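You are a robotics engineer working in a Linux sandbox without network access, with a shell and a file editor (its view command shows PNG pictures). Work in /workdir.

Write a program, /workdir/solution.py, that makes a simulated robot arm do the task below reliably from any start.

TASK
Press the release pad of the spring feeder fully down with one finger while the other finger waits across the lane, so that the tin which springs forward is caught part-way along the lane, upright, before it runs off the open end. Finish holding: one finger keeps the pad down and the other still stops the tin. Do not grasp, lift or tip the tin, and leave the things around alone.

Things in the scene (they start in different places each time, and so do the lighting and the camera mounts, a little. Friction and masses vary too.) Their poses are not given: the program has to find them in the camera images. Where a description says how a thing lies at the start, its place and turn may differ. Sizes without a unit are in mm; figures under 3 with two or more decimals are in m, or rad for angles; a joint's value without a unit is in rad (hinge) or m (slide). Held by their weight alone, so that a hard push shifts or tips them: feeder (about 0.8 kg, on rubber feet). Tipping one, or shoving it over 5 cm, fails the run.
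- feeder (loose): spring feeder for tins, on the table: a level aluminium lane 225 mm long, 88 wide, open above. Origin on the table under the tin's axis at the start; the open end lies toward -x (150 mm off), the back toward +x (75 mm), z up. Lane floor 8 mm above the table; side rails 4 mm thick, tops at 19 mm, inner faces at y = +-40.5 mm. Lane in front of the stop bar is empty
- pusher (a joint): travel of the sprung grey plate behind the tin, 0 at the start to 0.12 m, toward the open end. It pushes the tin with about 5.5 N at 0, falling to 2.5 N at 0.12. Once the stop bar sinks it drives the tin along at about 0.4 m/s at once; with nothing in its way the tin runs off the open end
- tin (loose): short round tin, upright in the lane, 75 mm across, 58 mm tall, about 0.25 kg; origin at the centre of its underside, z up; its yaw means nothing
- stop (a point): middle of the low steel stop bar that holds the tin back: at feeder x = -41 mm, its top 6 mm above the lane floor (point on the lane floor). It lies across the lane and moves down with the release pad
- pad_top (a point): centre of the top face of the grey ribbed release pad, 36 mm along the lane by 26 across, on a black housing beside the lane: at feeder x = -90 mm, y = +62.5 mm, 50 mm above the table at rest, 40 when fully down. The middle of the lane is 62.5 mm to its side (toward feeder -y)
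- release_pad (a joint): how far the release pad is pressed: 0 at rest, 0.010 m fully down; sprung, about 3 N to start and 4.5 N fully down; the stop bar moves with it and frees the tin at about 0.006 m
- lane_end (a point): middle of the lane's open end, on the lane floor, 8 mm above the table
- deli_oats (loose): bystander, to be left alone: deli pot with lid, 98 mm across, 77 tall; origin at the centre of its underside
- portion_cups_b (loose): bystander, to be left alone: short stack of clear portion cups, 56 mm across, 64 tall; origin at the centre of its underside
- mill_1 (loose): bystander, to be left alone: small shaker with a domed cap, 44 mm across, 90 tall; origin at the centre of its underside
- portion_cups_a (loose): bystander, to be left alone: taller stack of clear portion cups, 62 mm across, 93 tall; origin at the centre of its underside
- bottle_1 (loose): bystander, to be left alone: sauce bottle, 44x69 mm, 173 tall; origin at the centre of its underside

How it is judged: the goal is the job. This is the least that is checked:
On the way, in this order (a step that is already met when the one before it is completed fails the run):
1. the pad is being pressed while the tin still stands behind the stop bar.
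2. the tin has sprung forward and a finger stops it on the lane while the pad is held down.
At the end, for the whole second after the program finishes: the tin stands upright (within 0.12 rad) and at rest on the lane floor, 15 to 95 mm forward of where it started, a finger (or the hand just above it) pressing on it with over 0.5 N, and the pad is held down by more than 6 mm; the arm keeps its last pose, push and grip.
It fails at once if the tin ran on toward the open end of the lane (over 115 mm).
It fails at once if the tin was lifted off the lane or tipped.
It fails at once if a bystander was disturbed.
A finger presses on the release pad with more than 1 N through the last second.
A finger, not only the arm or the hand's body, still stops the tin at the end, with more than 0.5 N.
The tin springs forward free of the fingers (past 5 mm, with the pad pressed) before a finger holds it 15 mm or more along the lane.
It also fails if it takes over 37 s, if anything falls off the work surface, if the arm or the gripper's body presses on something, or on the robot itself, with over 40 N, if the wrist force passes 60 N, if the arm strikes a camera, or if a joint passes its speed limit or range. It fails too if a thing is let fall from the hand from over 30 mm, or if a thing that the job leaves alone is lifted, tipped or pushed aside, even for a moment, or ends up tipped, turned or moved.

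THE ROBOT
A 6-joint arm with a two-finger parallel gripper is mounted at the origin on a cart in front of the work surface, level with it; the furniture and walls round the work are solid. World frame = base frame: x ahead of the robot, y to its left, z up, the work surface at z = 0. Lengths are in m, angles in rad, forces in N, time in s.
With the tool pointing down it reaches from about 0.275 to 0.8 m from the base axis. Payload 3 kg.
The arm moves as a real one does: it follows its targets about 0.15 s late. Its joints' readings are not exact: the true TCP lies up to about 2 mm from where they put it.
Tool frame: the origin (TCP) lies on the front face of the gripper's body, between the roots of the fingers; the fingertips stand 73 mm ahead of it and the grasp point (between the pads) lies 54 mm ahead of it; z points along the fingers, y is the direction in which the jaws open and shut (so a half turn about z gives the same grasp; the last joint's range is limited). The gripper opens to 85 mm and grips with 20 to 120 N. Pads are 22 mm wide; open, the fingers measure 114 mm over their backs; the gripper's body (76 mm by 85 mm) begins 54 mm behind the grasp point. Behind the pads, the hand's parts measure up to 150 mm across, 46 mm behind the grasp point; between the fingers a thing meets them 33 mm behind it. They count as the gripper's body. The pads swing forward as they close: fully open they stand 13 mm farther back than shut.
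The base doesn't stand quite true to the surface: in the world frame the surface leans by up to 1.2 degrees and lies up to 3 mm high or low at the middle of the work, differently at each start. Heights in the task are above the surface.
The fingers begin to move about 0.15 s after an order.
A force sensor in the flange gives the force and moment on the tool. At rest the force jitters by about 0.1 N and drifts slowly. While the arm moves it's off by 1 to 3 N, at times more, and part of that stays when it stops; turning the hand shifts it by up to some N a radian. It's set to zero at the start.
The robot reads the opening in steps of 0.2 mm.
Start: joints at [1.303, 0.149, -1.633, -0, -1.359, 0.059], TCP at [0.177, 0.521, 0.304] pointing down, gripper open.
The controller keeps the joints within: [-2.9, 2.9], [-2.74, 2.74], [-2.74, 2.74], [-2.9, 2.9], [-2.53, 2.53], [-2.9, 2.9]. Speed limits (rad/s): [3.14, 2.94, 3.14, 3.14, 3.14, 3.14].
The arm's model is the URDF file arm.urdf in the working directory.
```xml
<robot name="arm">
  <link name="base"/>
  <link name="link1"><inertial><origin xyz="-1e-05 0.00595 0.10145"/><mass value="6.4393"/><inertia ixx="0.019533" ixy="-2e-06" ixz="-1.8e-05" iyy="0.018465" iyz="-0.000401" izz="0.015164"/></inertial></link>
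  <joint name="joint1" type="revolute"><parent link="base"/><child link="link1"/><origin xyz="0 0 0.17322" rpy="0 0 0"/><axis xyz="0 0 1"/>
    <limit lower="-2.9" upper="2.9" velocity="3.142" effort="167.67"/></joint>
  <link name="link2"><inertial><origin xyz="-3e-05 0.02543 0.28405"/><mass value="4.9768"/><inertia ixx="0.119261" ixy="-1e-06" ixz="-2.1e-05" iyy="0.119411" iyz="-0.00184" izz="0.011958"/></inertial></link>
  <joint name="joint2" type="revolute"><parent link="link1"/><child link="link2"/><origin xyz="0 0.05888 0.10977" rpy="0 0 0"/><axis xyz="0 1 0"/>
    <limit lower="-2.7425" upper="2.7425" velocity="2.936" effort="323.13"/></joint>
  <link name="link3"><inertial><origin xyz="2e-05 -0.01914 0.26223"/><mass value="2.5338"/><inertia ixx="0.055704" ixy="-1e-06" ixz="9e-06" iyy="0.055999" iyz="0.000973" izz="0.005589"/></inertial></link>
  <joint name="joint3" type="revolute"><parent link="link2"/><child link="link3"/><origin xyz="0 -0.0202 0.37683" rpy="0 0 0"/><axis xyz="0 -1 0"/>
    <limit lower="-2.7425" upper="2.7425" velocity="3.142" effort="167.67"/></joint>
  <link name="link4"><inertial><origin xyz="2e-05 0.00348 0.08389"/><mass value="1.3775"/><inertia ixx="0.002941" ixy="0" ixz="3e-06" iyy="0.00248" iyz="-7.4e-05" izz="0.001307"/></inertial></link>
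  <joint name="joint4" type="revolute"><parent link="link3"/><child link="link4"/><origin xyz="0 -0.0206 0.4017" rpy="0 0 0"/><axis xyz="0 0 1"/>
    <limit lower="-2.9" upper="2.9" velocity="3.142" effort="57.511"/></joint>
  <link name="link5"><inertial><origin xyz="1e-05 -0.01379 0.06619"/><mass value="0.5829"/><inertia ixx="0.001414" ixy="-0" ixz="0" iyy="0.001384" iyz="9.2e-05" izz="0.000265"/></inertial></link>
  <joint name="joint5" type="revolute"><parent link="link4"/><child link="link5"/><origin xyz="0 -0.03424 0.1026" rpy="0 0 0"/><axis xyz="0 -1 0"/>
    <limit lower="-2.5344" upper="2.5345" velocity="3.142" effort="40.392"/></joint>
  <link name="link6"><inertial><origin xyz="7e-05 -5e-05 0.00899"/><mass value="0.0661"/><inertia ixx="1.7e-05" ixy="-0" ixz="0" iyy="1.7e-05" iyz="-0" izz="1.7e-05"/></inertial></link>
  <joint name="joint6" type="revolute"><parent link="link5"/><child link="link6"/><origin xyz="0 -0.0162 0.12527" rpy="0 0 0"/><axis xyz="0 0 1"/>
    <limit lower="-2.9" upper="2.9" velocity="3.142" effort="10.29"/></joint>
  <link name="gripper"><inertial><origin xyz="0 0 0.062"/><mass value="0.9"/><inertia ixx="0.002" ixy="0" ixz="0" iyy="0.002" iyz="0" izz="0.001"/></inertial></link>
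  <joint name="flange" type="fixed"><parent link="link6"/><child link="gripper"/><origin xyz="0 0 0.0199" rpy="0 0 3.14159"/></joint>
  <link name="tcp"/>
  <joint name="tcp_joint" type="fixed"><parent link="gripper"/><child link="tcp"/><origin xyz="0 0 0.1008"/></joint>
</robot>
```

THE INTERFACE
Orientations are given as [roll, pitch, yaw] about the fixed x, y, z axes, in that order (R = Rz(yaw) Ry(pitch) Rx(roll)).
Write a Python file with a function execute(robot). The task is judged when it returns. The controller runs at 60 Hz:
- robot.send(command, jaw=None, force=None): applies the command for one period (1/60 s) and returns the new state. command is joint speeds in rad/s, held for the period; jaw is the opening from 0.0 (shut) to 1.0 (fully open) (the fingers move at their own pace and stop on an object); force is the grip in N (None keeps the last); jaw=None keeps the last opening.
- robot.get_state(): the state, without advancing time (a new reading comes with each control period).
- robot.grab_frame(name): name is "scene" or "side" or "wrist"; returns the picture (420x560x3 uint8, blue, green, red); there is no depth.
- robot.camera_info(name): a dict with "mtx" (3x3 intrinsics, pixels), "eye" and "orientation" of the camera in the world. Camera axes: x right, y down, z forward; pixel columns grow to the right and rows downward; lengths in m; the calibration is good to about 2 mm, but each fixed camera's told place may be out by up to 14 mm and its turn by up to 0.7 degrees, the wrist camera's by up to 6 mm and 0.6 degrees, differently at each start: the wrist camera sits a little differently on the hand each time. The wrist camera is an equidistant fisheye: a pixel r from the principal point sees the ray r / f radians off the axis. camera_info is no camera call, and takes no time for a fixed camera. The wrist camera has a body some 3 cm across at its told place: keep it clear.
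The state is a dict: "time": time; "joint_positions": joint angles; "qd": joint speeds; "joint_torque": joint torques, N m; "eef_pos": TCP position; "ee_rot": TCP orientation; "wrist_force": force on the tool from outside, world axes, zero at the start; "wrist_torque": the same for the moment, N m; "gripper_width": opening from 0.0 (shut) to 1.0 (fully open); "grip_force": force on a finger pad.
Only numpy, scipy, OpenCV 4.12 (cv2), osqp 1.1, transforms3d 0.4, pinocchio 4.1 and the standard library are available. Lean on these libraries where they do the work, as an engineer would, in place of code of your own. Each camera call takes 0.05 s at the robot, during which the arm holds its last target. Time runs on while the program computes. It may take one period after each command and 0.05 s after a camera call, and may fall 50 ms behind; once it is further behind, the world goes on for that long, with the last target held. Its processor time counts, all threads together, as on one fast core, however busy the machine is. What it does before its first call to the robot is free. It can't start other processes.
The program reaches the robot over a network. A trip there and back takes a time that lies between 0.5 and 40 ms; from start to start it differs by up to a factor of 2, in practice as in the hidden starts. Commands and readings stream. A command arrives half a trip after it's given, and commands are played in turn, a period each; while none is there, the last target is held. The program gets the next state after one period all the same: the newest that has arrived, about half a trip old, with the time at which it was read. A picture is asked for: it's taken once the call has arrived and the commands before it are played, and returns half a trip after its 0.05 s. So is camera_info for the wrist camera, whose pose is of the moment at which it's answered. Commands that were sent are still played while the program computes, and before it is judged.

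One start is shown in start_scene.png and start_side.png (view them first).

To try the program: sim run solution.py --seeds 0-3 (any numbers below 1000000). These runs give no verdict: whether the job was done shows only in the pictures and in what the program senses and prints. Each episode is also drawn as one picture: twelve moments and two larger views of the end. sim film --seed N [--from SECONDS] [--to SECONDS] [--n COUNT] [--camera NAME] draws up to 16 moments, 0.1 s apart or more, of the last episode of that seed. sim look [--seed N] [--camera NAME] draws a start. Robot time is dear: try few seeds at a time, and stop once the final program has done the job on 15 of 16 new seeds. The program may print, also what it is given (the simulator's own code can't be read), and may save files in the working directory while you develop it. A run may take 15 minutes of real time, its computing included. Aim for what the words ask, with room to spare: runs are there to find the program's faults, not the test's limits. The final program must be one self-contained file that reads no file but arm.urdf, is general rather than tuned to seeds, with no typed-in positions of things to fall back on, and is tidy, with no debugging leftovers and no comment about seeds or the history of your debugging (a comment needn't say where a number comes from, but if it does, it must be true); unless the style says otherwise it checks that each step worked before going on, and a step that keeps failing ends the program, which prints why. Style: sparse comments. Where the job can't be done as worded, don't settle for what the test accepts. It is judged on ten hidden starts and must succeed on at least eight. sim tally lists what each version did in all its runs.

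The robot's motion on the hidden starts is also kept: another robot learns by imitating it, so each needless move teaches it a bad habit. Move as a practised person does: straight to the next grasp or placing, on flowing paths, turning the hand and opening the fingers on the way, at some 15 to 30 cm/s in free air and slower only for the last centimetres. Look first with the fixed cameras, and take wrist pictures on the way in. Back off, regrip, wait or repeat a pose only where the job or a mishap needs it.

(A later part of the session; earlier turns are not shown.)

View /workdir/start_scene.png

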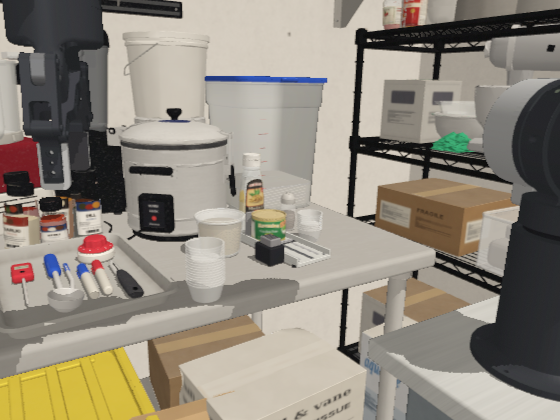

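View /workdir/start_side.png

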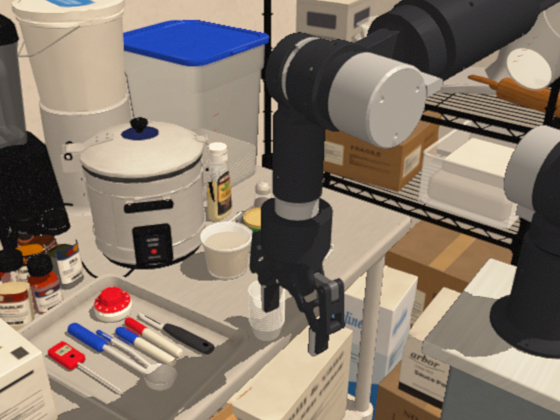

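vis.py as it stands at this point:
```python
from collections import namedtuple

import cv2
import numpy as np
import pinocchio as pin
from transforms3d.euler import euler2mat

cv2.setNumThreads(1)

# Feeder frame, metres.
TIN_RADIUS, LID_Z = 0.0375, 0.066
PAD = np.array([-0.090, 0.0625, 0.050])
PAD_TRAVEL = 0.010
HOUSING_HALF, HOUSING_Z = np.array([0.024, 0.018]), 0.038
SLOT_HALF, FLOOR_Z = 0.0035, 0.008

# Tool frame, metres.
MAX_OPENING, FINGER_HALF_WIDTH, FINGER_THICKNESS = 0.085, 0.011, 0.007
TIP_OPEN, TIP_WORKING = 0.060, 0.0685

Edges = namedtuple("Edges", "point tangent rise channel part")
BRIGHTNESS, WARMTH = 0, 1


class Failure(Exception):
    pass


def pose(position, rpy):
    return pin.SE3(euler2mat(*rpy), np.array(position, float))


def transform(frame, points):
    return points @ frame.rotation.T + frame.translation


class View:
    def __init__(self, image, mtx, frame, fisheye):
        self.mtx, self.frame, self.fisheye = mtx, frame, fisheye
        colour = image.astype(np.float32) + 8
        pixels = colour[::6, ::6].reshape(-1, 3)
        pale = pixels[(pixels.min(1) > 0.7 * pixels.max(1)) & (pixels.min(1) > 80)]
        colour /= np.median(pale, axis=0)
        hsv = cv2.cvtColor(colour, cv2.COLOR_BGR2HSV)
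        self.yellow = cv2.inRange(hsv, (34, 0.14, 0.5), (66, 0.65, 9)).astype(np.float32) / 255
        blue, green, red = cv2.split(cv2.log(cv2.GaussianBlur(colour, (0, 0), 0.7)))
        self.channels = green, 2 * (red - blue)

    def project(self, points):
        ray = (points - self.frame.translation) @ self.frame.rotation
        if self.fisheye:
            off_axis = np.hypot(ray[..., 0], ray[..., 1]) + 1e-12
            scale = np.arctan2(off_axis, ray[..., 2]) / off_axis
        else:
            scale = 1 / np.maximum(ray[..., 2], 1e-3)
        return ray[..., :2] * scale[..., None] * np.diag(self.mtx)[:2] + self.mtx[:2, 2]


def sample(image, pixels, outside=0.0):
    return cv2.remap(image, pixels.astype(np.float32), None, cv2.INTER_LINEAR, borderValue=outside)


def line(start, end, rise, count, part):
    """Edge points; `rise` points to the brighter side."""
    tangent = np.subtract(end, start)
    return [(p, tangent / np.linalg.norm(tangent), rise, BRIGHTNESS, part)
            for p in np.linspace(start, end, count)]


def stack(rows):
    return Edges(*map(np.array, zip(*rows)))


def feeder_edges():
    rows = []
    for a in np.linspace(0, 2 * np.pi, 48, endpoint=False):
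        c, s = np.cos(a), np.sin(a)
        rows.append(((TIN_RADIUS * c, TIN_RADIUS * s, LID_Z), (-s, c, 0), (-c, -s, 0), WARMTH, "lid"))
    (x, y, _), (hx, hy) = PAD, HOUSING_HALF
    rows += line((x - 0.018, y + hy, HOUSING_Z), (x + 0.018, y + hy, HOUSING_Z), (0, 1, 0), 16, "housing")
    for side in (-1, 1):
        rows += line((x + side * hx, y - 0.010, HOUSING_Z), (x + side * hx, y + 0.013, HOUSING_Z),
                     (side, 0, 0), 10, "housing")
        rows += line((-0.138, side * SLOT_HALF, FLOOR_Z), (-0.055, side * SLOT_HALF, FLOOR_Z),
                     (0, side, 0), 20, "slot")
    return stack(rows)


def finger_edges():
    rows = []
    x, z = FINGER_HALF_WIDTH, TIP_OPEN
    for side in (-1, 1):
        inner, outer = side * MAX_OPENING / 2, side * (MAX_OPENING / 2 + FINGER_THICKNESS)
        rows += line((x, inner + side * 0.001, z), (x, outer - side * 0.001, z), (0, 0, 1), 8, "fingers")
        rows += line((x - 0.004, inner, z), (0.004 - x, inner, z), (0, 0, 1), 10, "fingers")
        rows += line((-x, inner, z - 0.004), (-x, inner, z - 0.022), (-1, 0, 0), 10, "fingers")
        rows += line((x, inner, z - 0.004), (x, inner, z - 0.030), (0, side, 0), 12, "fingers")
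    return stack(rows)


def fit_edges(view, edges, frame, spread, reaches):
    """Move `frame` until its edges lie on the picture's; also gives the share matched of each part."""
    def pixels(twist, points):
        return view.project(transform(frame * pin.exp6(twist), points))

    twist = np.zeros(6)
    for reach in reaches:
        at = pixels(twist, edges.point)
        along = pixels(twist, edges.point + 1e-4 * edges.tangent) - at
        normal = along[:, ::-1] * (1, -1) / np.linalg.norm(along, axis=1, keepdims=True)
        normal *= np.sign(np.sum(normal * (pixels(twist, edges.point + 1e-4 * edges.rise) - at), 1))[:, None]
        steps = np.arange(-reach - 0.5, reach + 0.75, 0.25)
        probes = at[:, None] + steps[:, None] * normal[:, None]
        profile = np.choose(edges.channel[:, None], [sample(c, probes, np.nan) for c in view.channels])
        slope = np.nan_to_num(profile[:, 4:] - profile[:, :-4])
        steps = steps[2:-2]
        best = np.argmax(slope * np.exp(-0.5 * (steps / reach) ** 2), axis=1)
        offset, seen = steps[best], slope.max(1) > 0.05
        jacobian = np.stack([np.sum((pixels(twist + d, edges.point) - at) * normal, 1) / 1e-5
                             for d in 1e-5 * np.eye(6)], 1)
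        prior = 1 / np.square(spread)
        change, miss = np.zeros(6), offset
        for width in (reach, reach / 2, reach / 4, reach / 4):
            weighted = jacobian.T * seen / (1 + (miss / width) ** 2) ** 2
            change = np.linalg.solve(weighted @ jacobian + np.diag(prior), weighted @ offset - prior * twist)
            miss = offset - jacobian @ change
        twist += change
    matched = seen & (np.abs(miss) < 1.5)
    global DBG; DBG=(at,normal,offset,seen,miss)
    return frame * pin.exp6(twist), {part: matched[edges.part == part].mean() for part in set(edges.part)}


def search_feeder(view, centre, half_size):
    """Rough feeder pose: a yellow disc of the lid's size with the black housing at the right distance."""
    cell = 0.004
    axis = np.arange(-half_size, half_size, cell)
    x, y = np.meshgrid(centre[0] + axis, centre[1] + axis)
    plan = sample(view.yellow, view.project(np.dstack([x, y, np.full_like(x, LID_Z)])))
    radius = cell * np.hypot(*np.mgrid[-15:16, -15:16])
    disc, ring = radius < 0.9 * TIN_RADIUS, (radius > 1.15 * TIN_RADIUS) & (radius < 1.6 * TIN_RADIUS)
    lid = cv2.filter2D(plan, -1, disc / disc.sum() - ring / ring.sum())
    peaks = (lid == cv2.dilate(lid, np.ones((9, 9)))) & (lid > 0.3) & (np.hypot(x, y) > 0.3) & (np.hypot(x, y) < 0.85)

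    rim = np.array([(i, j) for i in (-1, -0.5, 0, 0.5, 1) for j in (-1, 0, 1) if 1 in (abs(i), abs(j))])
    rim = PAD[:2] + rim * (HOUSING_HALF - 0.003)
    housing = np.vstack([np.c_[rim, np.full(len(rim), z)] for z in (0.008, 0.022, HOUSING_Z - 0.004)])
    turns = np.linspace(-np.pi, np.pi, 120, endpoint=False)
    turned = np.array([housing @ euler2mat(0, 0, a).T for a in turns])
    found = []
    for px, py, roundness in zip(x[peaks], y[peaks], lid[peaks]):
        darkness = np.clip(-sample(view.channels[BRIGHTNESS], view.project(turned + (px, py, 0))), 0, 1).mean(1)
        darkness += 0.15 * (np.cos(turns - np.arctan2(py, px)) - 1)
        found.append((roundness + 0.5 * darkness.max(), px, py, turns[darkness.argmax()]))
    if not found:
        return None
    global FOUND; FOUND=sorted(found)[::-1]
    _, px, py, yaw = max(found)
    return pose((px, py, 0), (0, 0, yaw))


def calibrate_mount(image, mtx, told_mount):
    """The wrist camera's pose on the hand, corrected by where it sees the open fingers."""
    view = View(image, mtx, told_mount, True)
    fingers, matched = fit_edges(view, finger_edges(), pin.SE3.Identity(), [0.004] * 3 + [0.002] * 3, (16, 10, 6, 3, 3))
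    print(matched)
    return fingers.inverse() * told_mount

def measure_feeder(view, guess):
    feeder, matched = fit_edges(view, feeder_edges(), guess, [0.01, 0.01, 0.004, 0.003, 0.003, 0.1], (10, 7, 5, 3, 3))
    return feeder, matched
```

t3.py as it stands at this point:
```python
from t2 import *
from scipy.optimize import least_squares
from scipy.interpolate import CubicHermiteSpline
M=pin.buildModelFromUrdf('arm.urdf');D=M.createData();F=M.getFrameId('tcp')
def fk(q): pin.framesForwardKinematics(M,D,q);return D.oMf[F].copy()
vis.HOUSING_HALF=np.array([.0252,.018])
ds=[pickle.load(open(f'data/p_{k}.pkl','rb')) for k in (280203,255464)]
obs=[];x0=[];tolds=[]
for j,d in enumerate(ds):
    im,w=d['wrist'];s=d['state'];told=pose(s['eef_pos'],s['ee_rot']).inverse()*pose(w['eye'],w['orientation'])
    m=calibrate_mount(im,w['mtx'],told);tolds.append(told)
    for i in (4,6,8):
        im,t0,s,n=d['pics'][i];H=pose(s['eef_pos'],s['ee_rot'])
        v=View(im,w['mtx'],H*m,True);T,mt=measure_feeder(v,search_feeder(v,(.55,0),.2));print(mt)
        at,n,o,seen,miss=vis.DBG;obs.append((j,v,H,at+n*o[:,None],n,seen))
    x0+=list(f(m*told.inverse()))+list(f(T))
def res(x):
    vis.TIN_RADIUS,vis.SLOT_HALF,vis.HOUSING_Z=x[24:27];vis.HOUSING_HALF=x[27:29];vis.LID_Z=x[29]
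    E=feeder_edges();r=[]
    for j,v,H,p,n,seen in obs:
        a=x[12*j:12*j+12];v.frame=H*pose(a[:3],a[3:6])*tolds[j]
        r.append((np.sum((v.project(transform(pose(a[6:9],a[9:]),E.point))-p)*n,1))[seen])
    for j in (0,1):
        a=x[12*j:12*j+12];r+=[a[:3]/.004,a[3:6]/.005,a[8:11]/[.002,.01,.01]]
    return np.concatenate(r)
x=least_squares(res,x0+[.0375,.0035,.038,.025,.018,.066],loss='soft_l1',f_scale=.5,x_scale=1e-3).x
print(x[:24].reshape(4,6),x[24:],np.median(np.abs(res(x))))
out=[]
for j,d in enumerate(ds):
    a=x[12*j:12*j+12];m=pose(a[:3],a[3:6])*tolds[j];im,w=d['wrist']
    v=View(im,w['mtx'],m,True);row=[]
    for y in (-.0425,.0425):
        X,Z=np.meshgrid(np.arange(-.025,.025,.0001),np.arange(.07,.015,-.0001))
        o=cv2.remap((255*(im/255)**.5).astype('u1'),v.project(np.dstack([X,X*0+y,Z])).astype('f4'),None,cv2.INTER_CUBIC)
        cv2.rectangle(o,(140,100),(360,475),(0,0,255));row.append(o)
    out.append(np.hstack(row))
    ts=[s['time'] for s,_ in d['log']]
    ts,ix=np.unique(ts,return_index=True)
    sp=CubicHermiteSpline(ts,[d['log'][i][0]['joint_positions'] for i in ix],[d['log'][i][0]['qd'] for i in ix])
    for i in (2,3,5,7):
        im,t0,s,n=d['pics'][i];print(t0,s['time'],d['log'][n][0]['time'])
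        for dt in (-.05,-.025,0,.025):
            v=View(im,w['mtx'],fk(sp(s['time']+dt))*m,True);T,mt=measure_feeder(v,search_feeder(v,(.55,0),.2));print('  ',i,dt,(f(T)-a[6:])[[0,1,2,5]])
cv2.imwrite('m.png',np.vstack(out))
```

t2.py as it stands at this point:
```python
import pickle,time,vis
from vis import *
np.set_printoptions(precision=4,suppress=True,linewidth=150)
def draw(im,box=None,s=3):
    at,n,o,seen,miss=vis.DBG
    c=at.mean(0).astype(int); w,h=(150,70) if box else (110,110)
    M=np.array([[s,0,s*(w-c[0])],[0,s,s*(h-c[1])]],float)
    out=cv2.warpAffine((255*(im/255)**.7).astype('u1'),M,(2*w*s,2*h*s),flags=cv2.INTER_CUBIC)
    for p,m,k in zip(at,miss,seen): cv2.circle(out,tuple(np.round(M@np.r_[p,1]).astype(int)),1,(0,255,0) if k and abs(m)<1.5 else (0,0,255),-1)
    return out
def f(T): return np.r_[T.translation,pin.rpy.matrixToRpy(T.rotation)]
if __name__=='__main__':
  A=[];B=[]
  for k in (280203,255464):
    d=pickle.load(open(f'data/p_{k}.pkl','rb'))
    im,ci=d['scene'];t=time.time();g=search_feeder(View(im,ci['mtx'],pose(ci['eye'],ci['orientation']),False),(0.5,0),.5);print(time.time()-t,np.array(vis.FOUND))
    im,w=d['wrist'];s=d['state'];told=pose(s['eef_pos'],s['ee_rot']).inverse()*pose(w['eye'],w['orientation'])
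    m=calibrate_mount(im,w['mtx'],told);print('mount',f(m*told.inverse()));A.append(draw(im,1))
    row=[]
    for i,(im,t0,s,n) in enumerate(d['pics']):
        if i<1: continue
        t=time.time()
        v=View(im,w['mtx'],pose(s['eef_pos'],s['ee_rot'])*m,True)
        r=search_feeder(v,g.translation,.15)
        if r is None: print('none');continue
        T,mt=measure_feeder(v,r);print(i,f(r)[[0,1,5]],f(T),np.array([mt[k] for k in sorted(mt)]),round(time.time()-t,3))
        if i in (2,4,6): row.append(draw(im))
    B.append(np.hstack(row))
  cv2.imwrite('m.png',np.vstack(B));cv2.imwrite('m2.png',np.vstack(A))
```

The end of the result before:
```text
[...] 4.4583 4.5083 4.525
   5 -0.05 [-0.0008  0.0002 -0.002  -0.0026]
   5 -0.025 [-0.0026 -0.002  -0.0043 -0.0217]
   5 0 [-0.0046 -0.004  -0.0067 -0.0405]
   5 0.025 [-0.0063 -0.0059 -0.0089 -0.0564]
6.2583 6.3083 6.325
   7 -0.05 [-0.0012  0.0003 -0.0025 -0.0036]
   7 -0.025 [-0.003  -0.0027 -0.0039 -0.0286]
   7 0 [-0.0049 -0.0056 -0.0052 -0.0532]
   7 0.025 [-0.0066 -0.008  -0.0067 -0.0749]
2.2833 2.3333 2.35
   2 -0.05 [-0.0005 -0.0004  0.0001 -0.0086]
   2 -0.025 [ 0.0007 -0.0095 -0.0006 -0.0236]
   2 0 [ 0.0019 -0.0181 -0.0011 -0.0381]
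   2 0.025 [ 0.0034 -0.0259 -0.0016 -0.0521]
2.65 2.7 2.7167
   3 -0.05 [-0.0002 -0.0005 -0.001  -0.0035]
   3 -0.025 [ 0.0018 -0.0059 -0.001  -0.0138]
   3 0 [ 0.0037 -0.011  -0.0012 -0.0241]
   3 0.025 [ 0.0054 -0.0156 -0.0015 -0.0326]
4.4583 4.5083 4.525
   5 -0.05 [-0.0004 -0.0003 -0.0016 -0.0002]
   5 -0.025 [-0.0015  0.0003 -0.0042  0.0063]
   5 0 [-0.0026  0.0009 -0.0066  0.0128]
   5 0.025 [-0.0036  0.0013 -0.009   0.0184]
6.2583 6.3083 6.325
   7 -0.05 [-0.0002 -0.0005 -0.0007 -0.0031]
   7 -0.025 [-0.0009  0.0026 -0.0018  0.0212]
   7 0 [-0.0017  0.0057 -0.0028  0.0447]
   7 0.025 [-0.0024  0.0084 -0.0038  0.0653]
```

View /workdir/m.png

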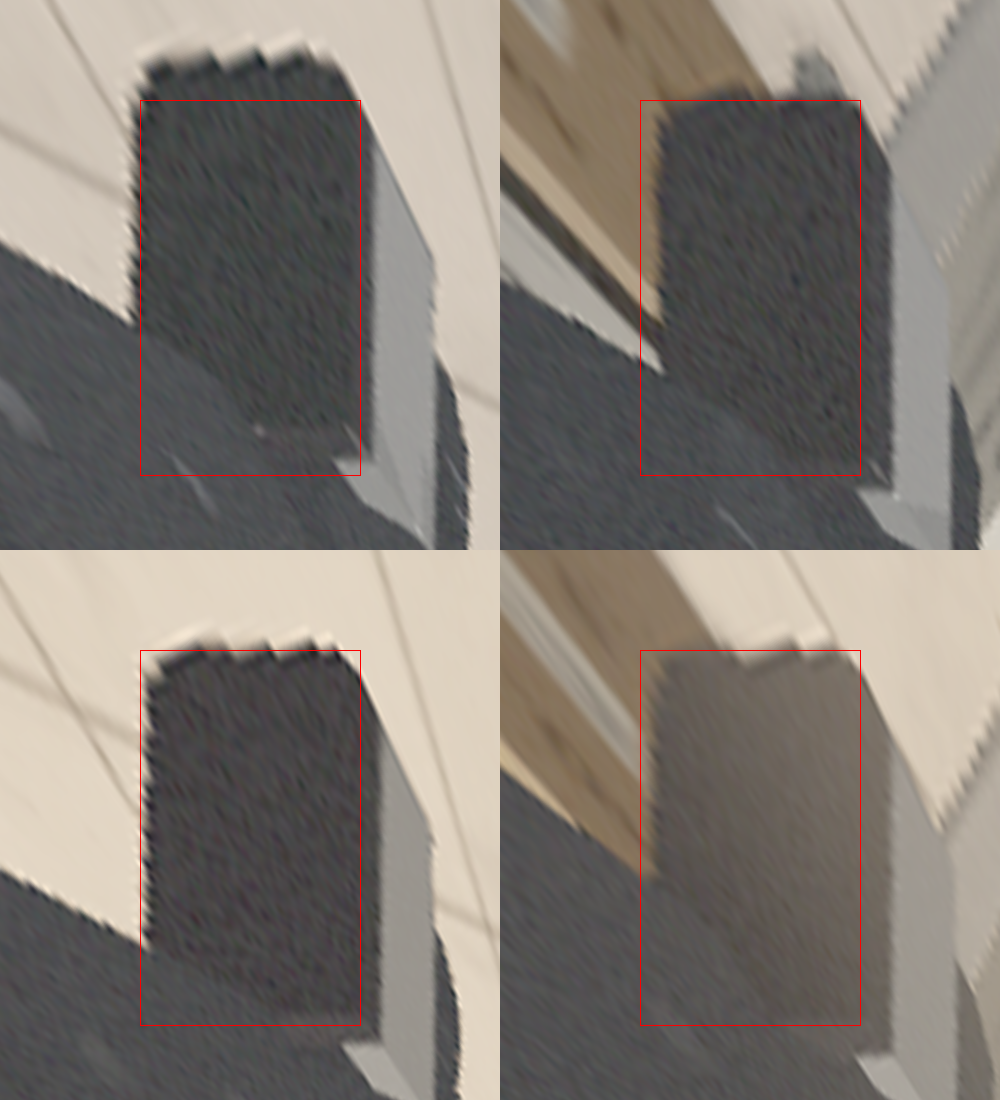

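```bash
cd /workdir; python3 - <<'E'
s=open('vis.py').read()
s=s.replace('''line((x, inner + side * 0.001, z), (x, outer - side * 0.001, z), (0, 0, 1), 8, "fingers")''','''line((CORNER[0], inner + side * 0.001, CORNER[1]), (CORNER[0], outer - side * 0.001, CORNER[1]), (0, 0, 1), 8, "fingers")''')
s=s.replace("(x - 0.004, inner, z), (0.004 - x, inner, z)","(0.005, inner, z), (-0.005, inner, z)")
s=s.replace("(-x, inner, z - 0.004), (-x, inner, z - 0.022)","(-x, inner, z - 0.006), (-x, inner, z - 0.020)")
s=s.replace("line((x, inner, z - 0.004), (x, inner, z - 0.030)","line((x, inner + side * FACING, z - 0.008), (x, inner + side * FACING, z - 0.032)")
s=s.replace("Edges = n","CORNER=[0.009,0.058];FACING=0.001\nEdges = n").replace("    print(matched)\n","")
open('vis.py','w').write(s)
s=open('t3.py').read()
s=s.replace("tolds.append(told)","tolds.append(told);at,n,o,seen,miss=vis.DBG;fob.append((View(im,w['mtx'],told,True),at+n*o[:,None],n,seen));A.append(draw(im,1))").replace("obs=[];","obs=[];fob=[];A=[];")
s=s.replace("vis.LID_Z=x[29]","vis.CORNER[0]=x[29];vis.FACING=x[30]").replace(".018,.066]",".018,.009,.001]").replace(";print(mt)","").replace("[.0252,.018]","[.0255,.019]")
s=s.replace("    return np.conc","        v,p,n,seen=fob[j];v.frame=pose(a[:3],a[3:6])*tolds[j];r.append(np.sum((v.project(finger_edges().point)-p)*n,1)[seen])\n    return np.conc")
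s=s[:s.index("out=[]")]+"print(np.reshape(x0,(4,6)));cv2.imwrite('m.png',np.vstack(A))"
open('t4.py','w').write(s)
E
python3 t4.py
```

View /workdir/m.png

```text
[[ 0.0025 -0.0014  0.0026 -0.004   0.0121  0.0008]
 [ 0.5655 -0.0281 -0.0011  0.0052 -0.0249 -0.6782]
 [ 0.0016  0.0044  0.0017 -0.0054  0.0097  0.0014]
 [ 0.5626  0.075  -0.0029 -0.0144 -0.0084  0.6267]] [0.038  0.0039 0.0369 0.026  0.0202 0.0098 0.001 ] 0.28840649768743465
[[ 0.0028 -0.0013  0.002  -0.0006 -0.      0.    ]
 [ 0.5643 -0.0265  0.0001  0.0001 -0.0003 -0.6831]
 [ 0.0019  0.0046  0.0011 -0.0006 -0.0001  0.0002]
 [ 0.559   0.0756  0.0002 -0.0007  0.0001  0.6374]]
```

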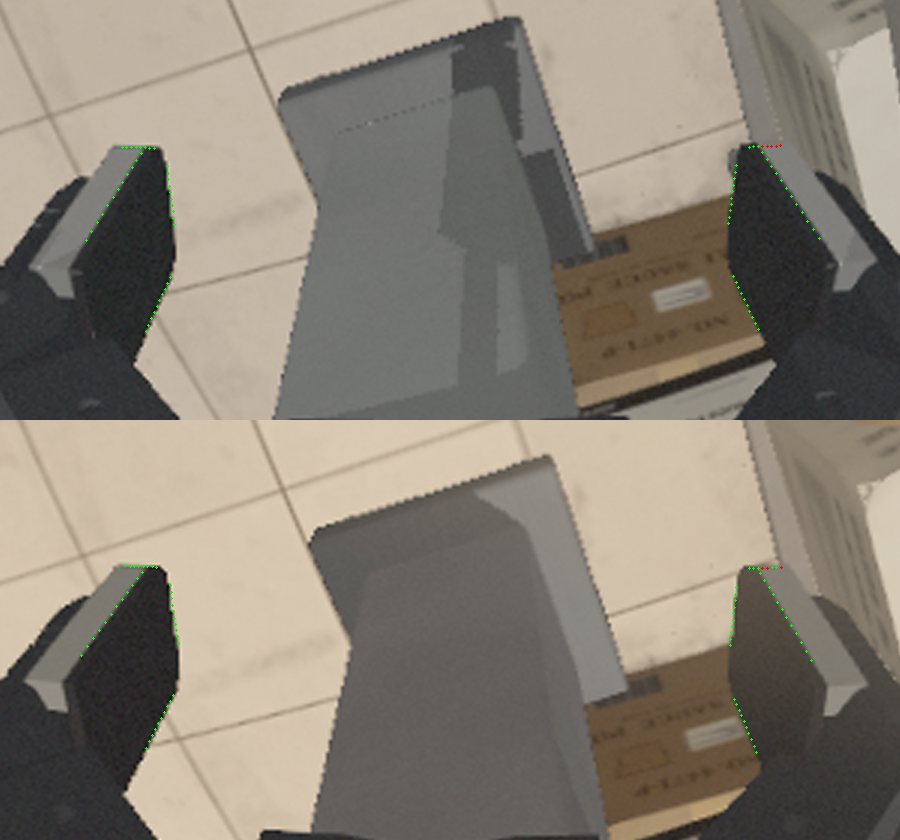

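```bash
cd /workdir; cat > solution.py <<'E'
"""Press a spring feeder's release pad with one finger and catch the tin with the other."""
from collections import deque, namedtuple

import cv2
import numpy as np
import pinocchio as pin
from transforms3d.euler import euler2mat

cv2.setNumThreads(1)

DT = 1 / 60
PICTURE_TIME = 0.05
REACH = 0.3, 0.85

# Feeder frame.
TIN_RADIUS, LID_Z = 0.0378, 0.066
PAD, PAD_TRAVEL = np.array([-0.090, 0.0625, 0.050]), 0.010
HOUSING_HALF, HOUSING_Z = np.array([0.026, 0.020]), 0.037
SLOT_HALF, FLOOR_Z = 0.004, 0.008

# Tool frame.
MAX_OPENING, FINGER_HALF_WIDTH, FINGER_THICKNESS = 0.085, 0.011, 0.007
TIP_OPEN, TIP_WORKING = 0.060, 0.0685
JAW = (PAD[1] - FINGER_THICKNESS) / MAX_OPENING

TRAVEL_SPEED, PRESS_SPEED = 0.28, 0.025
STANDOFF = 0.007
TOUCH_FORCE, HOLD_FORCE = 1.8, 10.0

Edges = namedtuple("Edges", "point tangent rise channel part")
BRIGHTNESS, WARMTH = 0, 1


class Failure(Exception):
    pass


def pose(position, rpy):
    return pin.SE3(euler2mat(*rpy), np.array(position, float))


def transform(frame, points):
    return points @ frame.rotation.T + frame.translation


def heading(frame):
    return np.arctan2(frame.rotation[1, 0], frame.rotation[0, 0])


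def smoothstep(x):
    x = np.clip(x, 0, 1)
    return x * x * (3 - 2 * x)


def sample(image, pixels, outside=0.0):
    return cv2.remap(image, pixels.astype(np.float32), None, cv2.INTER_LINEAR, borderValue=outside)


class Camera(namedtuple("Camera", "mtx frame fisheye")):
    def project(self, points):
        ray = (points - self.frame.translation) @ self.frame.rotation
        if self.fisheye:
            off_axis = np.hypot(ray[..., 0], ray[..., 1]) + 1e-12
            scale = np.arctan2(off_axis, ray[..., 2]) / off_axis
        else:
            scale = 1 / np.maximum(ray[..., 2], 1e-3)
        return ray[..., :2] * scale[..., None] * np.diag(self.mtx)[:2] + self.mtx[:2, 2]


class View:
    """A white-balanced picture with the camera that took it."""

    def __init__(self, image, camera):
        self.project = camera.project
        colour = image.astype(np.float32) + 8
        pixels = colour[::6, ::6].reshape(-1, 3)
        pale = pixels[(pixels.min(1) > 0.7 * pixels.max(1)) & (pixels.min(1) > np.median(pixels))]
        colour = cv2.transform(colour, np.diag(1 / np.median(pale, axis=0)))
        hsv = cv2.cvtColor(colour, cv2.COLOR_BGR2HSV)
        self.yellow = cv2.inRange(hsv, (37, 0.14, 0.5), (66, 0.65, 9)).astype(np.float32) / 255
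        blue, green, red = cv2.split(cv2.log(cv2.GaussianBlur(colour, (0, 0), 0.7)))
        self.channels = green, 2 * (red - blue)


def line(start, end, rise, count, part):
    """Points of a straight edge; `rise` points to its brighter side."""
    tangent = np.subtract(end, start)
    return [(point, tangent / np.linalg.norm(tangent), rise, BRIGHTNESS, part)
            for point in np.linspace(start, end, count)]


def feeder_edges():
    rows = []
    for angle in np.linspace(0, 2 * np.pi, 48, endpoint=False):
        c, s = np.cos(angle), np.sin(angle)
        rows.append(((TIN_RADIUS * c, TIN_RADIUS * s, LID_Z), (-s, c, 0), (-c, -s, 0), WARMTH, "lid"))
    (x, y, _), (hx, hy), z = PAD, HOUSING_HALF, HOUSING_Z
    rows += line((x - 0.018, y + hy, z), (x + 0.018, y + hy, z), (0, 1, 0), 16, "housing")
    for side in (-1, 1):
        rows += line((x + side * hx, y - 0.010, z), (x + side * hx, y + 0.013, z), (side, 0, 0), 10, "housing")
        slot = side * SLOT_HALF
        rows += line((-0.138, slot, FLOOR_Z), (-0.055, slot, FLOOR_Z), (0, side, 0), 20, "slot")
    return Edges(*map(np.array, zip(*rows)))


def finger_edges():
    rows = []
    x, z = FINGER_HALF_WIDTH, TIP_OPEN
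    for side in (-1, 1):
        face, near, far = side * (MAX_OPENING / 2 + np.array([0, 0.001, FINGER_THICKNESS - 0.001]))
        rows += line((x - 0.0015, near, z - 0.002), (x - 0.0015, far, z - 0.002), (0, 0, 1), 8, "fingers")
        rows += line((0.005, face, z), (-0.005, face, z), (0, 0, 1), 10, "fingers")
        rows += line((-x, face, z - 0.006), (-x, face, z - 0.020), (-1, 0, 0), 10, "fingers")
        rows += line((x, near, z - 0.008), (x, near, z - 0.032), (0, side, 0), 12, "fingers")
    return Edges(*map(np.array, zip(*rows)))


FEEDER_EDGES, FINGER_EDGES = feeder_edges(), finger_edges()


def fit_edges(view, edges, frame, spread, reaches):
    """Move `frame` until its edges lie on the picture's. Also gives the matched share of each part."""
    def pixels(twist, points):
        return view.project(transform(frame * pin.exp6(twist), points))

    twist, prior = np.zeros(6), 1 / np.square(spread)
    for reach in reaches:
        at = pixels(twist, edges.point)
        along = pixels(twist, edges.point + 1e-4 * edges.tangent) - at
        rise = pixels(twist, edges.point + 1e-4 * edges.rise) - at
        normal = along[:, ::-1] * (1, -1) / np.linalg.norm(along, axis=1, keepdims=True)
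        normal *= np.sign(np.sum(normal * rise, 1))[:, None]

        steps = np.arange(-reach - 0.5, reach + 0.75, 0.25)
        probes = at[:, None] + steps[:, None] * normal[:, None]
        profile = np.choose(edges.channel[:, None], [sample(c, probes, np.nan) for c in view.channels])
        slope, steps = np.nan_to_num(profile[:, 4:] - profile[:, :-4]), steps[2:-2]
        offset = steps[np.argmax(slope * np.exp(-0.5 * (steps / reach) ** 2), axis=1)]
        seen = slope.max(1) > 0.05

        jacobian = np.stack([np.sum((pixels(twist + d, edges.point) - at) * normal, 1) / 1e-5
                             for d in 1e-5 * np.eye(6)], 1)
        miss = offset
        for width in (reach, reach / 2, reach / 4, reach / 4):
            weighted = jacobian.T * seen / (1 + (miss / width) ** 2) ** 2
            change = np.linalg.solve(weighted @ jacobian + np.diag(prior), weighted @ offset - prior * twist)
            miss = offset - jacobian @ change
        twist += change
    matched = seen & (np.abs(miss) < 1.5)
    return frame * pin.exp6(twist), [matched[edges.part == part].mean() for part in np.unique(edges.part)]


def find_lids(view, centre, half_size):
    """(score, x, y) of each yellow disc of the lid's size, at the lid's height and within reach."""
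    cell = 0.004
    axis = np.arange(-half_size, half_size, cell)
    x, y = np.meshgrid(centre[0] + axis, centre[1] + axis)
    plan = sample(view.yellow, view.project(np.dstack([x, y, np.full_like(x, LID_Z)])))
    radius = cell * np.hypot(*np.mgrid[-15:16, -15:16]) / TIN_RADIUS
    disc, ring = radius < 0.95, (radius > 1.1) & (radius < 1.6)
    score = cv2.filter2D(plan, -1, disc / disc.sum() - ring / ring.sum())
    peaks = (score == cv2.dilate(score, np.ones((9, 9)))) & (score > 0.3)
    peaks &= (np.hypot(x, y) > REACH[0]) & (np.hypot(x, y) < REACH[1])
    return list(zip(score[peaks], x[peaks], y[peaks]))


def search_feeder(view, centre, half_size):
    """Rough feeder pose: a lid with the black housing at the right distance from it."""
    rim = np.array([(i, j) for i in (-1, -0.5, 0, 0.5, 1) for j in (-1, 0, 1) if 1 in (abs(i), abs(j))])
    rim = PAD[:2] + rim * (HOUSING_HALF - 0.004)
    housing = np.vstack([np.c_[rim, np.full(len(rim), z)] for z in np.linspace(0.008, HOUSING_Z - 0.003, 3)])
    turns = np.linspace(-np.pi, np.pi, 120, endpoint=False)
    turned = np.array([housing @ euler2mat(0, 0, turn).T for turn in turns])
    found = []
    for score, x, y in find_lids(view, centre, half_size):
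        darkness = np.clip(-sample(view.channels[BRIGHTNESS], view.project(turned + (x, y, 0))), 0, 1).mean(1)
        darkness += 0.15 * (np.cos(turns - np.arctan2(y, x)) - 1)  # favours an open end toward the robot
        found.append((score + 0.5 * darkness.max(), x, y, turns[darkness.argmax()]))
    if not found:
        return None
    _, x, y, yaw = max(found)
    return pose((x, y, 0), (0, 0, yaw))


def measure_feeder(view, guess):
    if guess is None:
        return None
    spread = [0.01, 0.01, 0.004, 0.005, 0.005, 0.1]
    feeder, (housing, lid, slot) = fit_edges(view, FEEDER_EDGES, guess, spread, (10, 7, 5, 3, 3))
    return feeder if lid > 0.4 and slot > 0.5 and housing > 0.2 and lid + slot + housing > 1.8 else None


class Arm:
    """Keeps the hand pointing down; its target is (x, y, z, yaw) of the TCP."""

    def __init__(self, robot):
        self.model = pin.buildModelFromUrdf("arm.urdf")
        self.data, self.tcp = self.model.createData(), self.model.getFrameId("tcp")
        self.robot, self.state = robot, robot.get_state()
        self.joints = np.array(self.state["joint_positions"])
        self.target = np.append(self.state["eef_pos"], self.state["ee_rot"][2])
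        self.forces = deque([self.state["wrist_force"]], maxlen=3)
        self.mtx = self.mount = None

    def hand(self, joints):
        pin.framesForwardKinematics(self.model, self.data, joints)
        return self.data.oMf[self.tcp].copy()

    @property
    def height(self):
        return self.state["eef_pos"][2]

    @property
    def force(self):
        return np.mean(self.forces, axis=0)

    def step(self, target):
        hand = self.hand(self.joints)
        error = np.append(target[:3] - hand.translation, pin.log3(euler2mat(np.pi, 0, target[3]) @ hand.rotation.T))
        jacobian = pin.computeFrameJacobian(self.model, self.data, self.joints, self.tcp, pin.LOCAL_WORLD_ALIGNED)
        speeds = np.linalg.solve(jacobian, error) / DT
        speeds /= max(1, np.max(np.abs(speeds) / (0.7 * self.model.velocityLimit)))
        self.joints, self.target = self.joints + speeds * DT, target
        self.state = self.robot.send(speeds, jaw=JAW)
        self.forces.append(self.state["wrist_force"])

    def calibrate_camera(self):
        """Correct the wrist camera's told mount by where it sees the open fingers."""
        info = self.robot.camera_info("wrist")
        told = self.hand(self.joints).inverse() * pose(info["eye"], info["orientation"])
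        for _ in range(3):
            view = View(self.robot.grab_frame("wrist"), Camera(info["mtx"], told, True))
            spread = [0.004] * 3 + [0.002] * 3
            fingers, (share,) = fit_edges(view, FINGER_EDGES, pin.SE3.Identity(), spread, (16, 10, 6, 3, 3))
            if share > 0.6:
                self.mtx, self.mount = info["mtx"], fingers.inverse() * told
                return
        raise Failure("the wrist camera does not see the fingers where they should be")

    def camera(self, joints):
        return Camera(self.mtx, self.hand(joints) * self.mount, True)

    def sees(self, points):
        pixels = self.camera(self.state["joint_positions"]).project(points)
        return np.all((pixels > 10) & (pixels < 2 * self.mtx[:2, 2] - 10))

    def look(self):
        before = self.robot.get_state()
        image = self.robot.grab_frame("wrist")
        self.state = after = self.robot.get_state()
        share = max(0, 1 - PICTURE_TIME / max(after["time"] - before["time"], DT))
        return View(image, self.camera((1 - share) * before["joint_positions"] + share * after["joint_positions"]))


def locate_feeder(robot):
    for name in ("scene", "side", "scene"):
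        info = robot.camera_info(name)
        view = View(robot.grab_frame(name), Camera(info["mtx"], pose(info["eye"], info["orientation"]), False))
        feeder = search_feeder(view, (REACH[1] * 0.7, 0), REACH[1] / 2)
        if feeder is not None:
            return feeder
    raise Failure("the fixed cameras do not see the tin")


def touch_pose(feeder):
    """Hand target with one fingertip on the middle of the pad and the other over the middle of the lane."""
    return np.append(transform(feeder, PAD * (1, 0.5, 1)) + (0, 0, TIP_WORKING), heading(feeder))


def approach(arm, feeder):
    """One curve, across and then down to just above the pad, steered by two wrist pictures on the way."""
    start, lift = arm.target, np.array([0, 0, STANDOFF, 0])
    goal, goal_rate = touch_pose(feeder) + lift, np.zeros(4)

    def curve(u):
        across, down, turn = 1 - (1 - u) ** 3, u ** 3, smoothstep(u / 0.65)
        return start + np.stack([across, across, down, turn], -1) * (goal - start)

    knots = np.linspace(0, 1, 100)
    u = elapsed = next_look = 0.0
    looks = misses = 0
    while u < 1:
        left = touch_pose(feeder)[:3] - arm.state["eef_pos"]
        if looks == 0:
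            framed = arm.sees(transform(feeder, FEEDER_EDGES.point))
            due = u > 0.7 or (framed and np.linalg.norm(left[:2]) < 0.14)
        else:
            due = looks == 1 and (u > 0.92 or -left[2] < 0.10)
        if due and u >= next_look:
            view = arm.look()
            guess = feeder if looks and not misses else search_feeder(view, feeder.translation, 0.16)
            measured = measure_feeder(view, guess)
            if measured is not None:
                feeder, looks, misses = measured, looks + 1, 0
            else:
                misses += 1
                if misses == 4:
                    raise Failure("the wrist camera cannot make out the feeder")
            next_look = u + (0.02 if looks else 0.06)

        goal_rate += (81 * (touch_pose(feeder) + lift - goal) - 18 * goal_rate) * DT
        goal = goal + goal_rate * DT
        length = np.append(0, np.cumsum(np.linalg.norm(np.diff(curve(knots)[:, :3], axis=0), axis=1)))
        done = np.interp(u, knots, length)
        elapsed += DT
        speed = PRESS_SPEED + (TRAVEL_SPEED - PRESS_SPEED) * np.tanh((length[-1] - done) / 0.09)
        u = np.interp(done + speed * smoothstep(elapsed / 0.5) * DT, length, knots)
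        arm.step(curve(u))
    if looks < 2:
        raise Failure("the feeder was not measured from close by")
    if abs(arm.state["gripper_width"] - JAW) > 0.03:
        raise Failure("the fingers did not reach the spacing of pad and lane")
    return feeder


def press(arm, feeder):
    """Go down until the pad is felt, then on through its travel until it rests on its end stop."""
    def descend(speed):
        target = arm.target + 0.15 * (touch - arm.target) * (1, 1, 0, 1)
        arm.step(target - (0, 0, speed * DT, 0))

    touch, zero = touch_pose(feeder), arm.force
    while arm.force[2] - zero[2] < TOUCH_FORCE:
        if arm.height > touch[2] + STANDOFF:
            zero = 0.7 * zero + 0.3 * arm.force
        if arm.height < touch[2] - 0.008:
            raise Failure("the finger did not meet the pad")
        descend(PRESS_SPEED)

    top, steady = arm.height, 0
    print('touch',top-touch[2],zero,arm.state['time'])
    for _ in range(round(5 / DT)):
        push = arm.force[2] - zero[2]
        free_travel = arm.target[2] - (top - PAD_TRAVEL)
        creep = np.clip(0.001 * (HOLD_FORCE - push), -0.005, 0.005)
        descend(np.clip(8 * free_travel, creep, PRESS_SPEED) if free_travel > 0 and push < HOLD_FORCE else creep)
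        steady = steady + 1 if abs(push - HOLD_FORCE) < 1.0 else 0
        if steady >= 15:
            break
    else:
        raise Failure("the push on the pad did not settle")
    if top - arm.height < 0.008:
        raise Failure(f"the pad went down only {1000 * (top - arm.height):.1f} mm")
    return top - arm.height, arm.force - zero


def check_catch(arm, feeder):
    lids = find_lids(arm.look(), transform(feeder, np.array([-0.04, 0, 0])), 0.12)
    if not lids:
        raise Failure("the tin is not to be seen in the lane")
    _, x, y = max(lids)
    travel = -transform(feeder.inverse(), np.array([x, y, LID_Z]))[0]
    if not 0.015 < travel < 0.095:
        raise Failure(f"the tin stands {1000 * travel:.0f} mm along the lane, not at the finger")
    return travel


def execute(robot):
    arm = Arm(robot)
    try:
        feeder = locate_feeder(robot)
        arm.calibrate_camera()
        feeder = approach(arm, feeder)
        depth, force = press(arm, feeder)
        travel = check_catch(arm, feeder)
    except Failure as reason:
        print(f"Stopped: {reason}.")
        return
    print(f"Holding: pad pressed {1000 * depth:.1f} mm with {force[2]:.1f} N; tin caught after "
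          f"{1000 * travel:.0f} mm, pushing with {-force @ feeder.rotation[:, 0]:.1f} N.")
E
cat > mkdev.py <<'E'
s=open('solution.py').read()
s+='''

import pickle
_exec=execute;_fit=fit_edges;_search=search_feeder
def _f(T): return np.round(np.r_[T.translation*1000,pin.rpy.matrixToRpy(T.rotation)*57.3],1).tolist()
def fit_edges(*a):
    r=_fit(*a);print(' fit',_f(r[0]),np.round(r[1],2));L['fits'].append((r[0].homogeneous,r[1]));return r
def search_feeder(*a):
    r=_search(*a);print(' search',r is not None and _f(r));return r
L={'log':[],'pics':[],'fits':[]}
class Spy:
    def __init__(s,r): s.r=r;s.get_state=r.get_state
    def camera_info(s,n): L[n]=s.r.camera_info(n);return L[n]
    def grab_frame(s,n):
        a=s.r.get_state();im=s.r.grab_frame(n);L['pics'].append((n,im,a,s.r.get_state()));return im
    def send(s,c,**k):
        st=s.r.send(c,**k);L['log'].append((st,c));return st
def execute(robot):
    r=Spy(robot);_exec(r);L['end']=len(L['log'])
    for i in range(60): r.send(np.zeros(6))
    k=int(abs(L['scene']['eye'][0])*1e6);print(k)
    pickle.dump(L,open(f'data/r_{k}.pkl','wb'))
'''
open('dev.py','w').write(s)
E
cat > t5.py <<'E'
import solution as S,cv2,numpy as np,pickle,sys,glob,time
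d=pickle.load(open('data/p_280203.pkl','rb'));ci=d['scene'][1]
out=[]
for p in sorted(glob.glob('looks/*.png')):
    im=cv2.imread(p);cam=S.Camera(ci['mtx'],S.pose(ci['eye'],ci['orientation']),False)
    v=S.View(im,cam);T=S.search_feeder(v,(.595,0),.425)
    l=sorted(S.find_lids(v,(.595,0),.425))[::-1]
    print(p,np.round(T.translation[:2],2),round(S.heading(T),2),np.round(l[:3],2).tolist())
    o=cv2.resize(im[130:280,190:390],None,fx=1.6,fy=1.6)
    for q in cam.project(S.transform(T,S.FEEDER_EDGES.point)): cv2.circle(o,tuple(((q-(190,130))*1.6).astype(int)),0,(0,0,255))
    out.append(o)
cv2.imwrite('m.png',np.vstack([np.hstack(out[i:i+6]) for i in range(0,len(out),6)]))
E
mkdir -p looks; for s in $(seq 100 135); do p=$(sim look --seed $s | awk '{print $2}'); cp $p looks/$s.png; done; python3 t5.py
```

View /workdir/m.png

```text
looks/100.png [ 0.55 -0.08] 0.16 [[0.73, 0.58, -0.1], [0.71, 0.55, -0.08], [0.47, 0.42, -0.38]]
looks/101.png [ 0.55 -0.06] 0.05 [[0.8, 0.55, -0.06], [0.6, 0.47, -0.36], [0.46, 0.71, -0.02]]
looks/102.png [ 0.53 -0.03] -0.31 [[0.82, 0.53, -0.03], [0.39, 0.68, -0.1], [0.34, 0.63, -0.08]]
looks/103.png [ 0.54 -0.11] 0.37 [[0.71, 0.54, -0.11], [0.58, 0.43, -0.34], [0.51, 0.53, 0.08]]
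looks/104.png [0.46 0.02] 0.26 [[0.92, 0.46, 0.02], [0.49, 0.58, 0.06]]
looks/105.png [0.51 0.15] 0.0 [[0.84, 0.51, 0.15], [0.55, 0.44, -0.33], [0.42, 0.44, -0.4]]
looks/106.png [ 0.55 -0.02] -0.05 [[0.8, 0.55, -0.02], [0.56, 0.71, 0.03]]
looks/107.png [ 0.51 -0.04] 0.31 [[0.84, 0.51, -0.04], [0.49, 0.47, -0.31], [0.47, 0.64, 0.06]]
looks/108.png [ 0.55 -0.06] -0.52 [[0.76, 0.55, -0.06], [0.45, 0.77, -0.06], [0.37, 0.47, -0.42]]
looks/109.png [0.43 0.1 ] -0.16 [[0.88, 0.43, 0.1], [0.48, 0.52, 0.07], [0.42, 0.57, 0.05]]
looks/110.png [ 0.55 -0.06] 0.0 [[0.84, 0.55, -0.06], [0.48, 0.71, -0.0]]
looks/111.png [ 0.44 -0.  ] 0.16 [[0.9, 0.44, -0.0], [0.38, 0.57, 0.06], [0.36, 0.6, 0.04]]
looks/112.png [0.48 0.09] 0.37 [[0.85, 0.48, 0.09], [0.37, 0.66, -0.0], [0.36, 0.6, 0.04]]
looks/113.png [0.46 0.03] 0.1 [[0.92, 0.46, 0.03], [0.5, 0.57, 0.03], [0.4, 0.62, -0.0]]
looks/114.png [ 0.57 -0.08] 0.26 [[0.82, 0.57, -0.08], [0.56, 0.17, 0.42], [0.49, 0.55, -0.32]]
looks/115.png [ 0.47 -0.01] 0.26 [[0.78, 0.47, -0.01], [0.49, 0.47, -0.28], [0.46, 0.3, -0.28]]
looks/116.png [0.55 0.05] 0.52 [[0.72, 0.55, 0.05], [0.5, 0.45, -0.32], [0.49, 0.71, -0.07]]
looks/117.png [0.43 0.  ] -0.21 [[0.9, 0.43, 0.0], [0.48, 0.59, 0.02]]
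looks/118.png [0.48 0.11] 0.31 [[0.89, 0.48, 0.11], [0.51, 0.39, -0.36], [0.51, 0.39, -0.26]]
looks/119.png [ 0.45 -0.  ] 0.05 [[0.93, 0.45, -0.0], [0.49, 0.6, 0.03], [0.33, 0.37, -0.29]]
looks/120.png [0.48 0.04] 0.1 [[0.9, 0.48, 0.04], [0.47, 0.38, -0.35], [0.47, 0.59, 0.06]]
looks/121.png [ 0.47 -0.04] 0.0 [[0.94, 0.47, -0.04], [0.45, 0.63, 0.04]]
looks/122.png [0.45 0.02] -0.31 [[0.94, 0.45, 0.02]]
looks/123.png [ 0.47 -0.04] -0.42 [[0.92, 0.47, -0.04]]
looks/124.png [ 0.56 -0.01] 0.26 [[0.78, 0.56, -0.01], [0.45, 0.7, 0.03], [0.43, 0.74, 0.01]]
looks/125.png [0.58 0.02] 0.16 [[0.76, 0.58, 0.02], [0.46, 0.38, -0.33], [0.41, 0.17, 0.4]]
looks/126.png [0.48 0.06] 0.52 [[0.64, 0.48, 0.06], [0.4, 0.6, -0.05], [0.37, 0.56, -0.02]]
looks/127.png [0.44 0.02] 0.37 [[0.69, 0.44, 0.02], [0.45, 0.57, 0.05], [0.39, 0.61, 0.04]]
looks/128.png [ 0.49 -0.03] -0.16 [[0.94, 0.49, -0.03], [0.48, 0.64, -0.03], [0.44, 0.41, -0.31]]
looks/129.png [ 0.54 -0.04] 0.47 [[0.75, 0.54, -0.04], [0.48, 0.72, 0.0], [0.46, 0.66, 0.04]]
looks/130.png [ 0.42 -0.02] -0.1 [[0.93, 0.42, -0.02], [0.41, 0.6, 0.02], [0.4, 0.36, -0.37]]
looks/131.png [ 0.45 -0.  ] 0.16 [[0.89, 0.45, -0.0], [0.49, 0.59, 0.04], [0.46, 0.62, 0.03]]
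looks/132.png [0.5 0.1] 0.37 [[0.81, 0.5, 0.1], [0.4, 0.71, 0.02], [0.36, 0.66, 0.05]]
looks/133.png [ 0.55 -0.04] 0.05 [[0.84, 0.55, -0.04], [0.51, 0.71, 0.02]]
looks/134.png [0.53 0.09] 0.37 [[0.77, 0.53, 0.09], [0.54, 0.47, -0.34], [0.41, 0.47, -0.42]]
looks/135.png [0.51 0.06] 0.52 [[0.82, 0.51, 0.06], [0.43, 0.6, -0.05], [0.4, 0.65, -0.08]]
```

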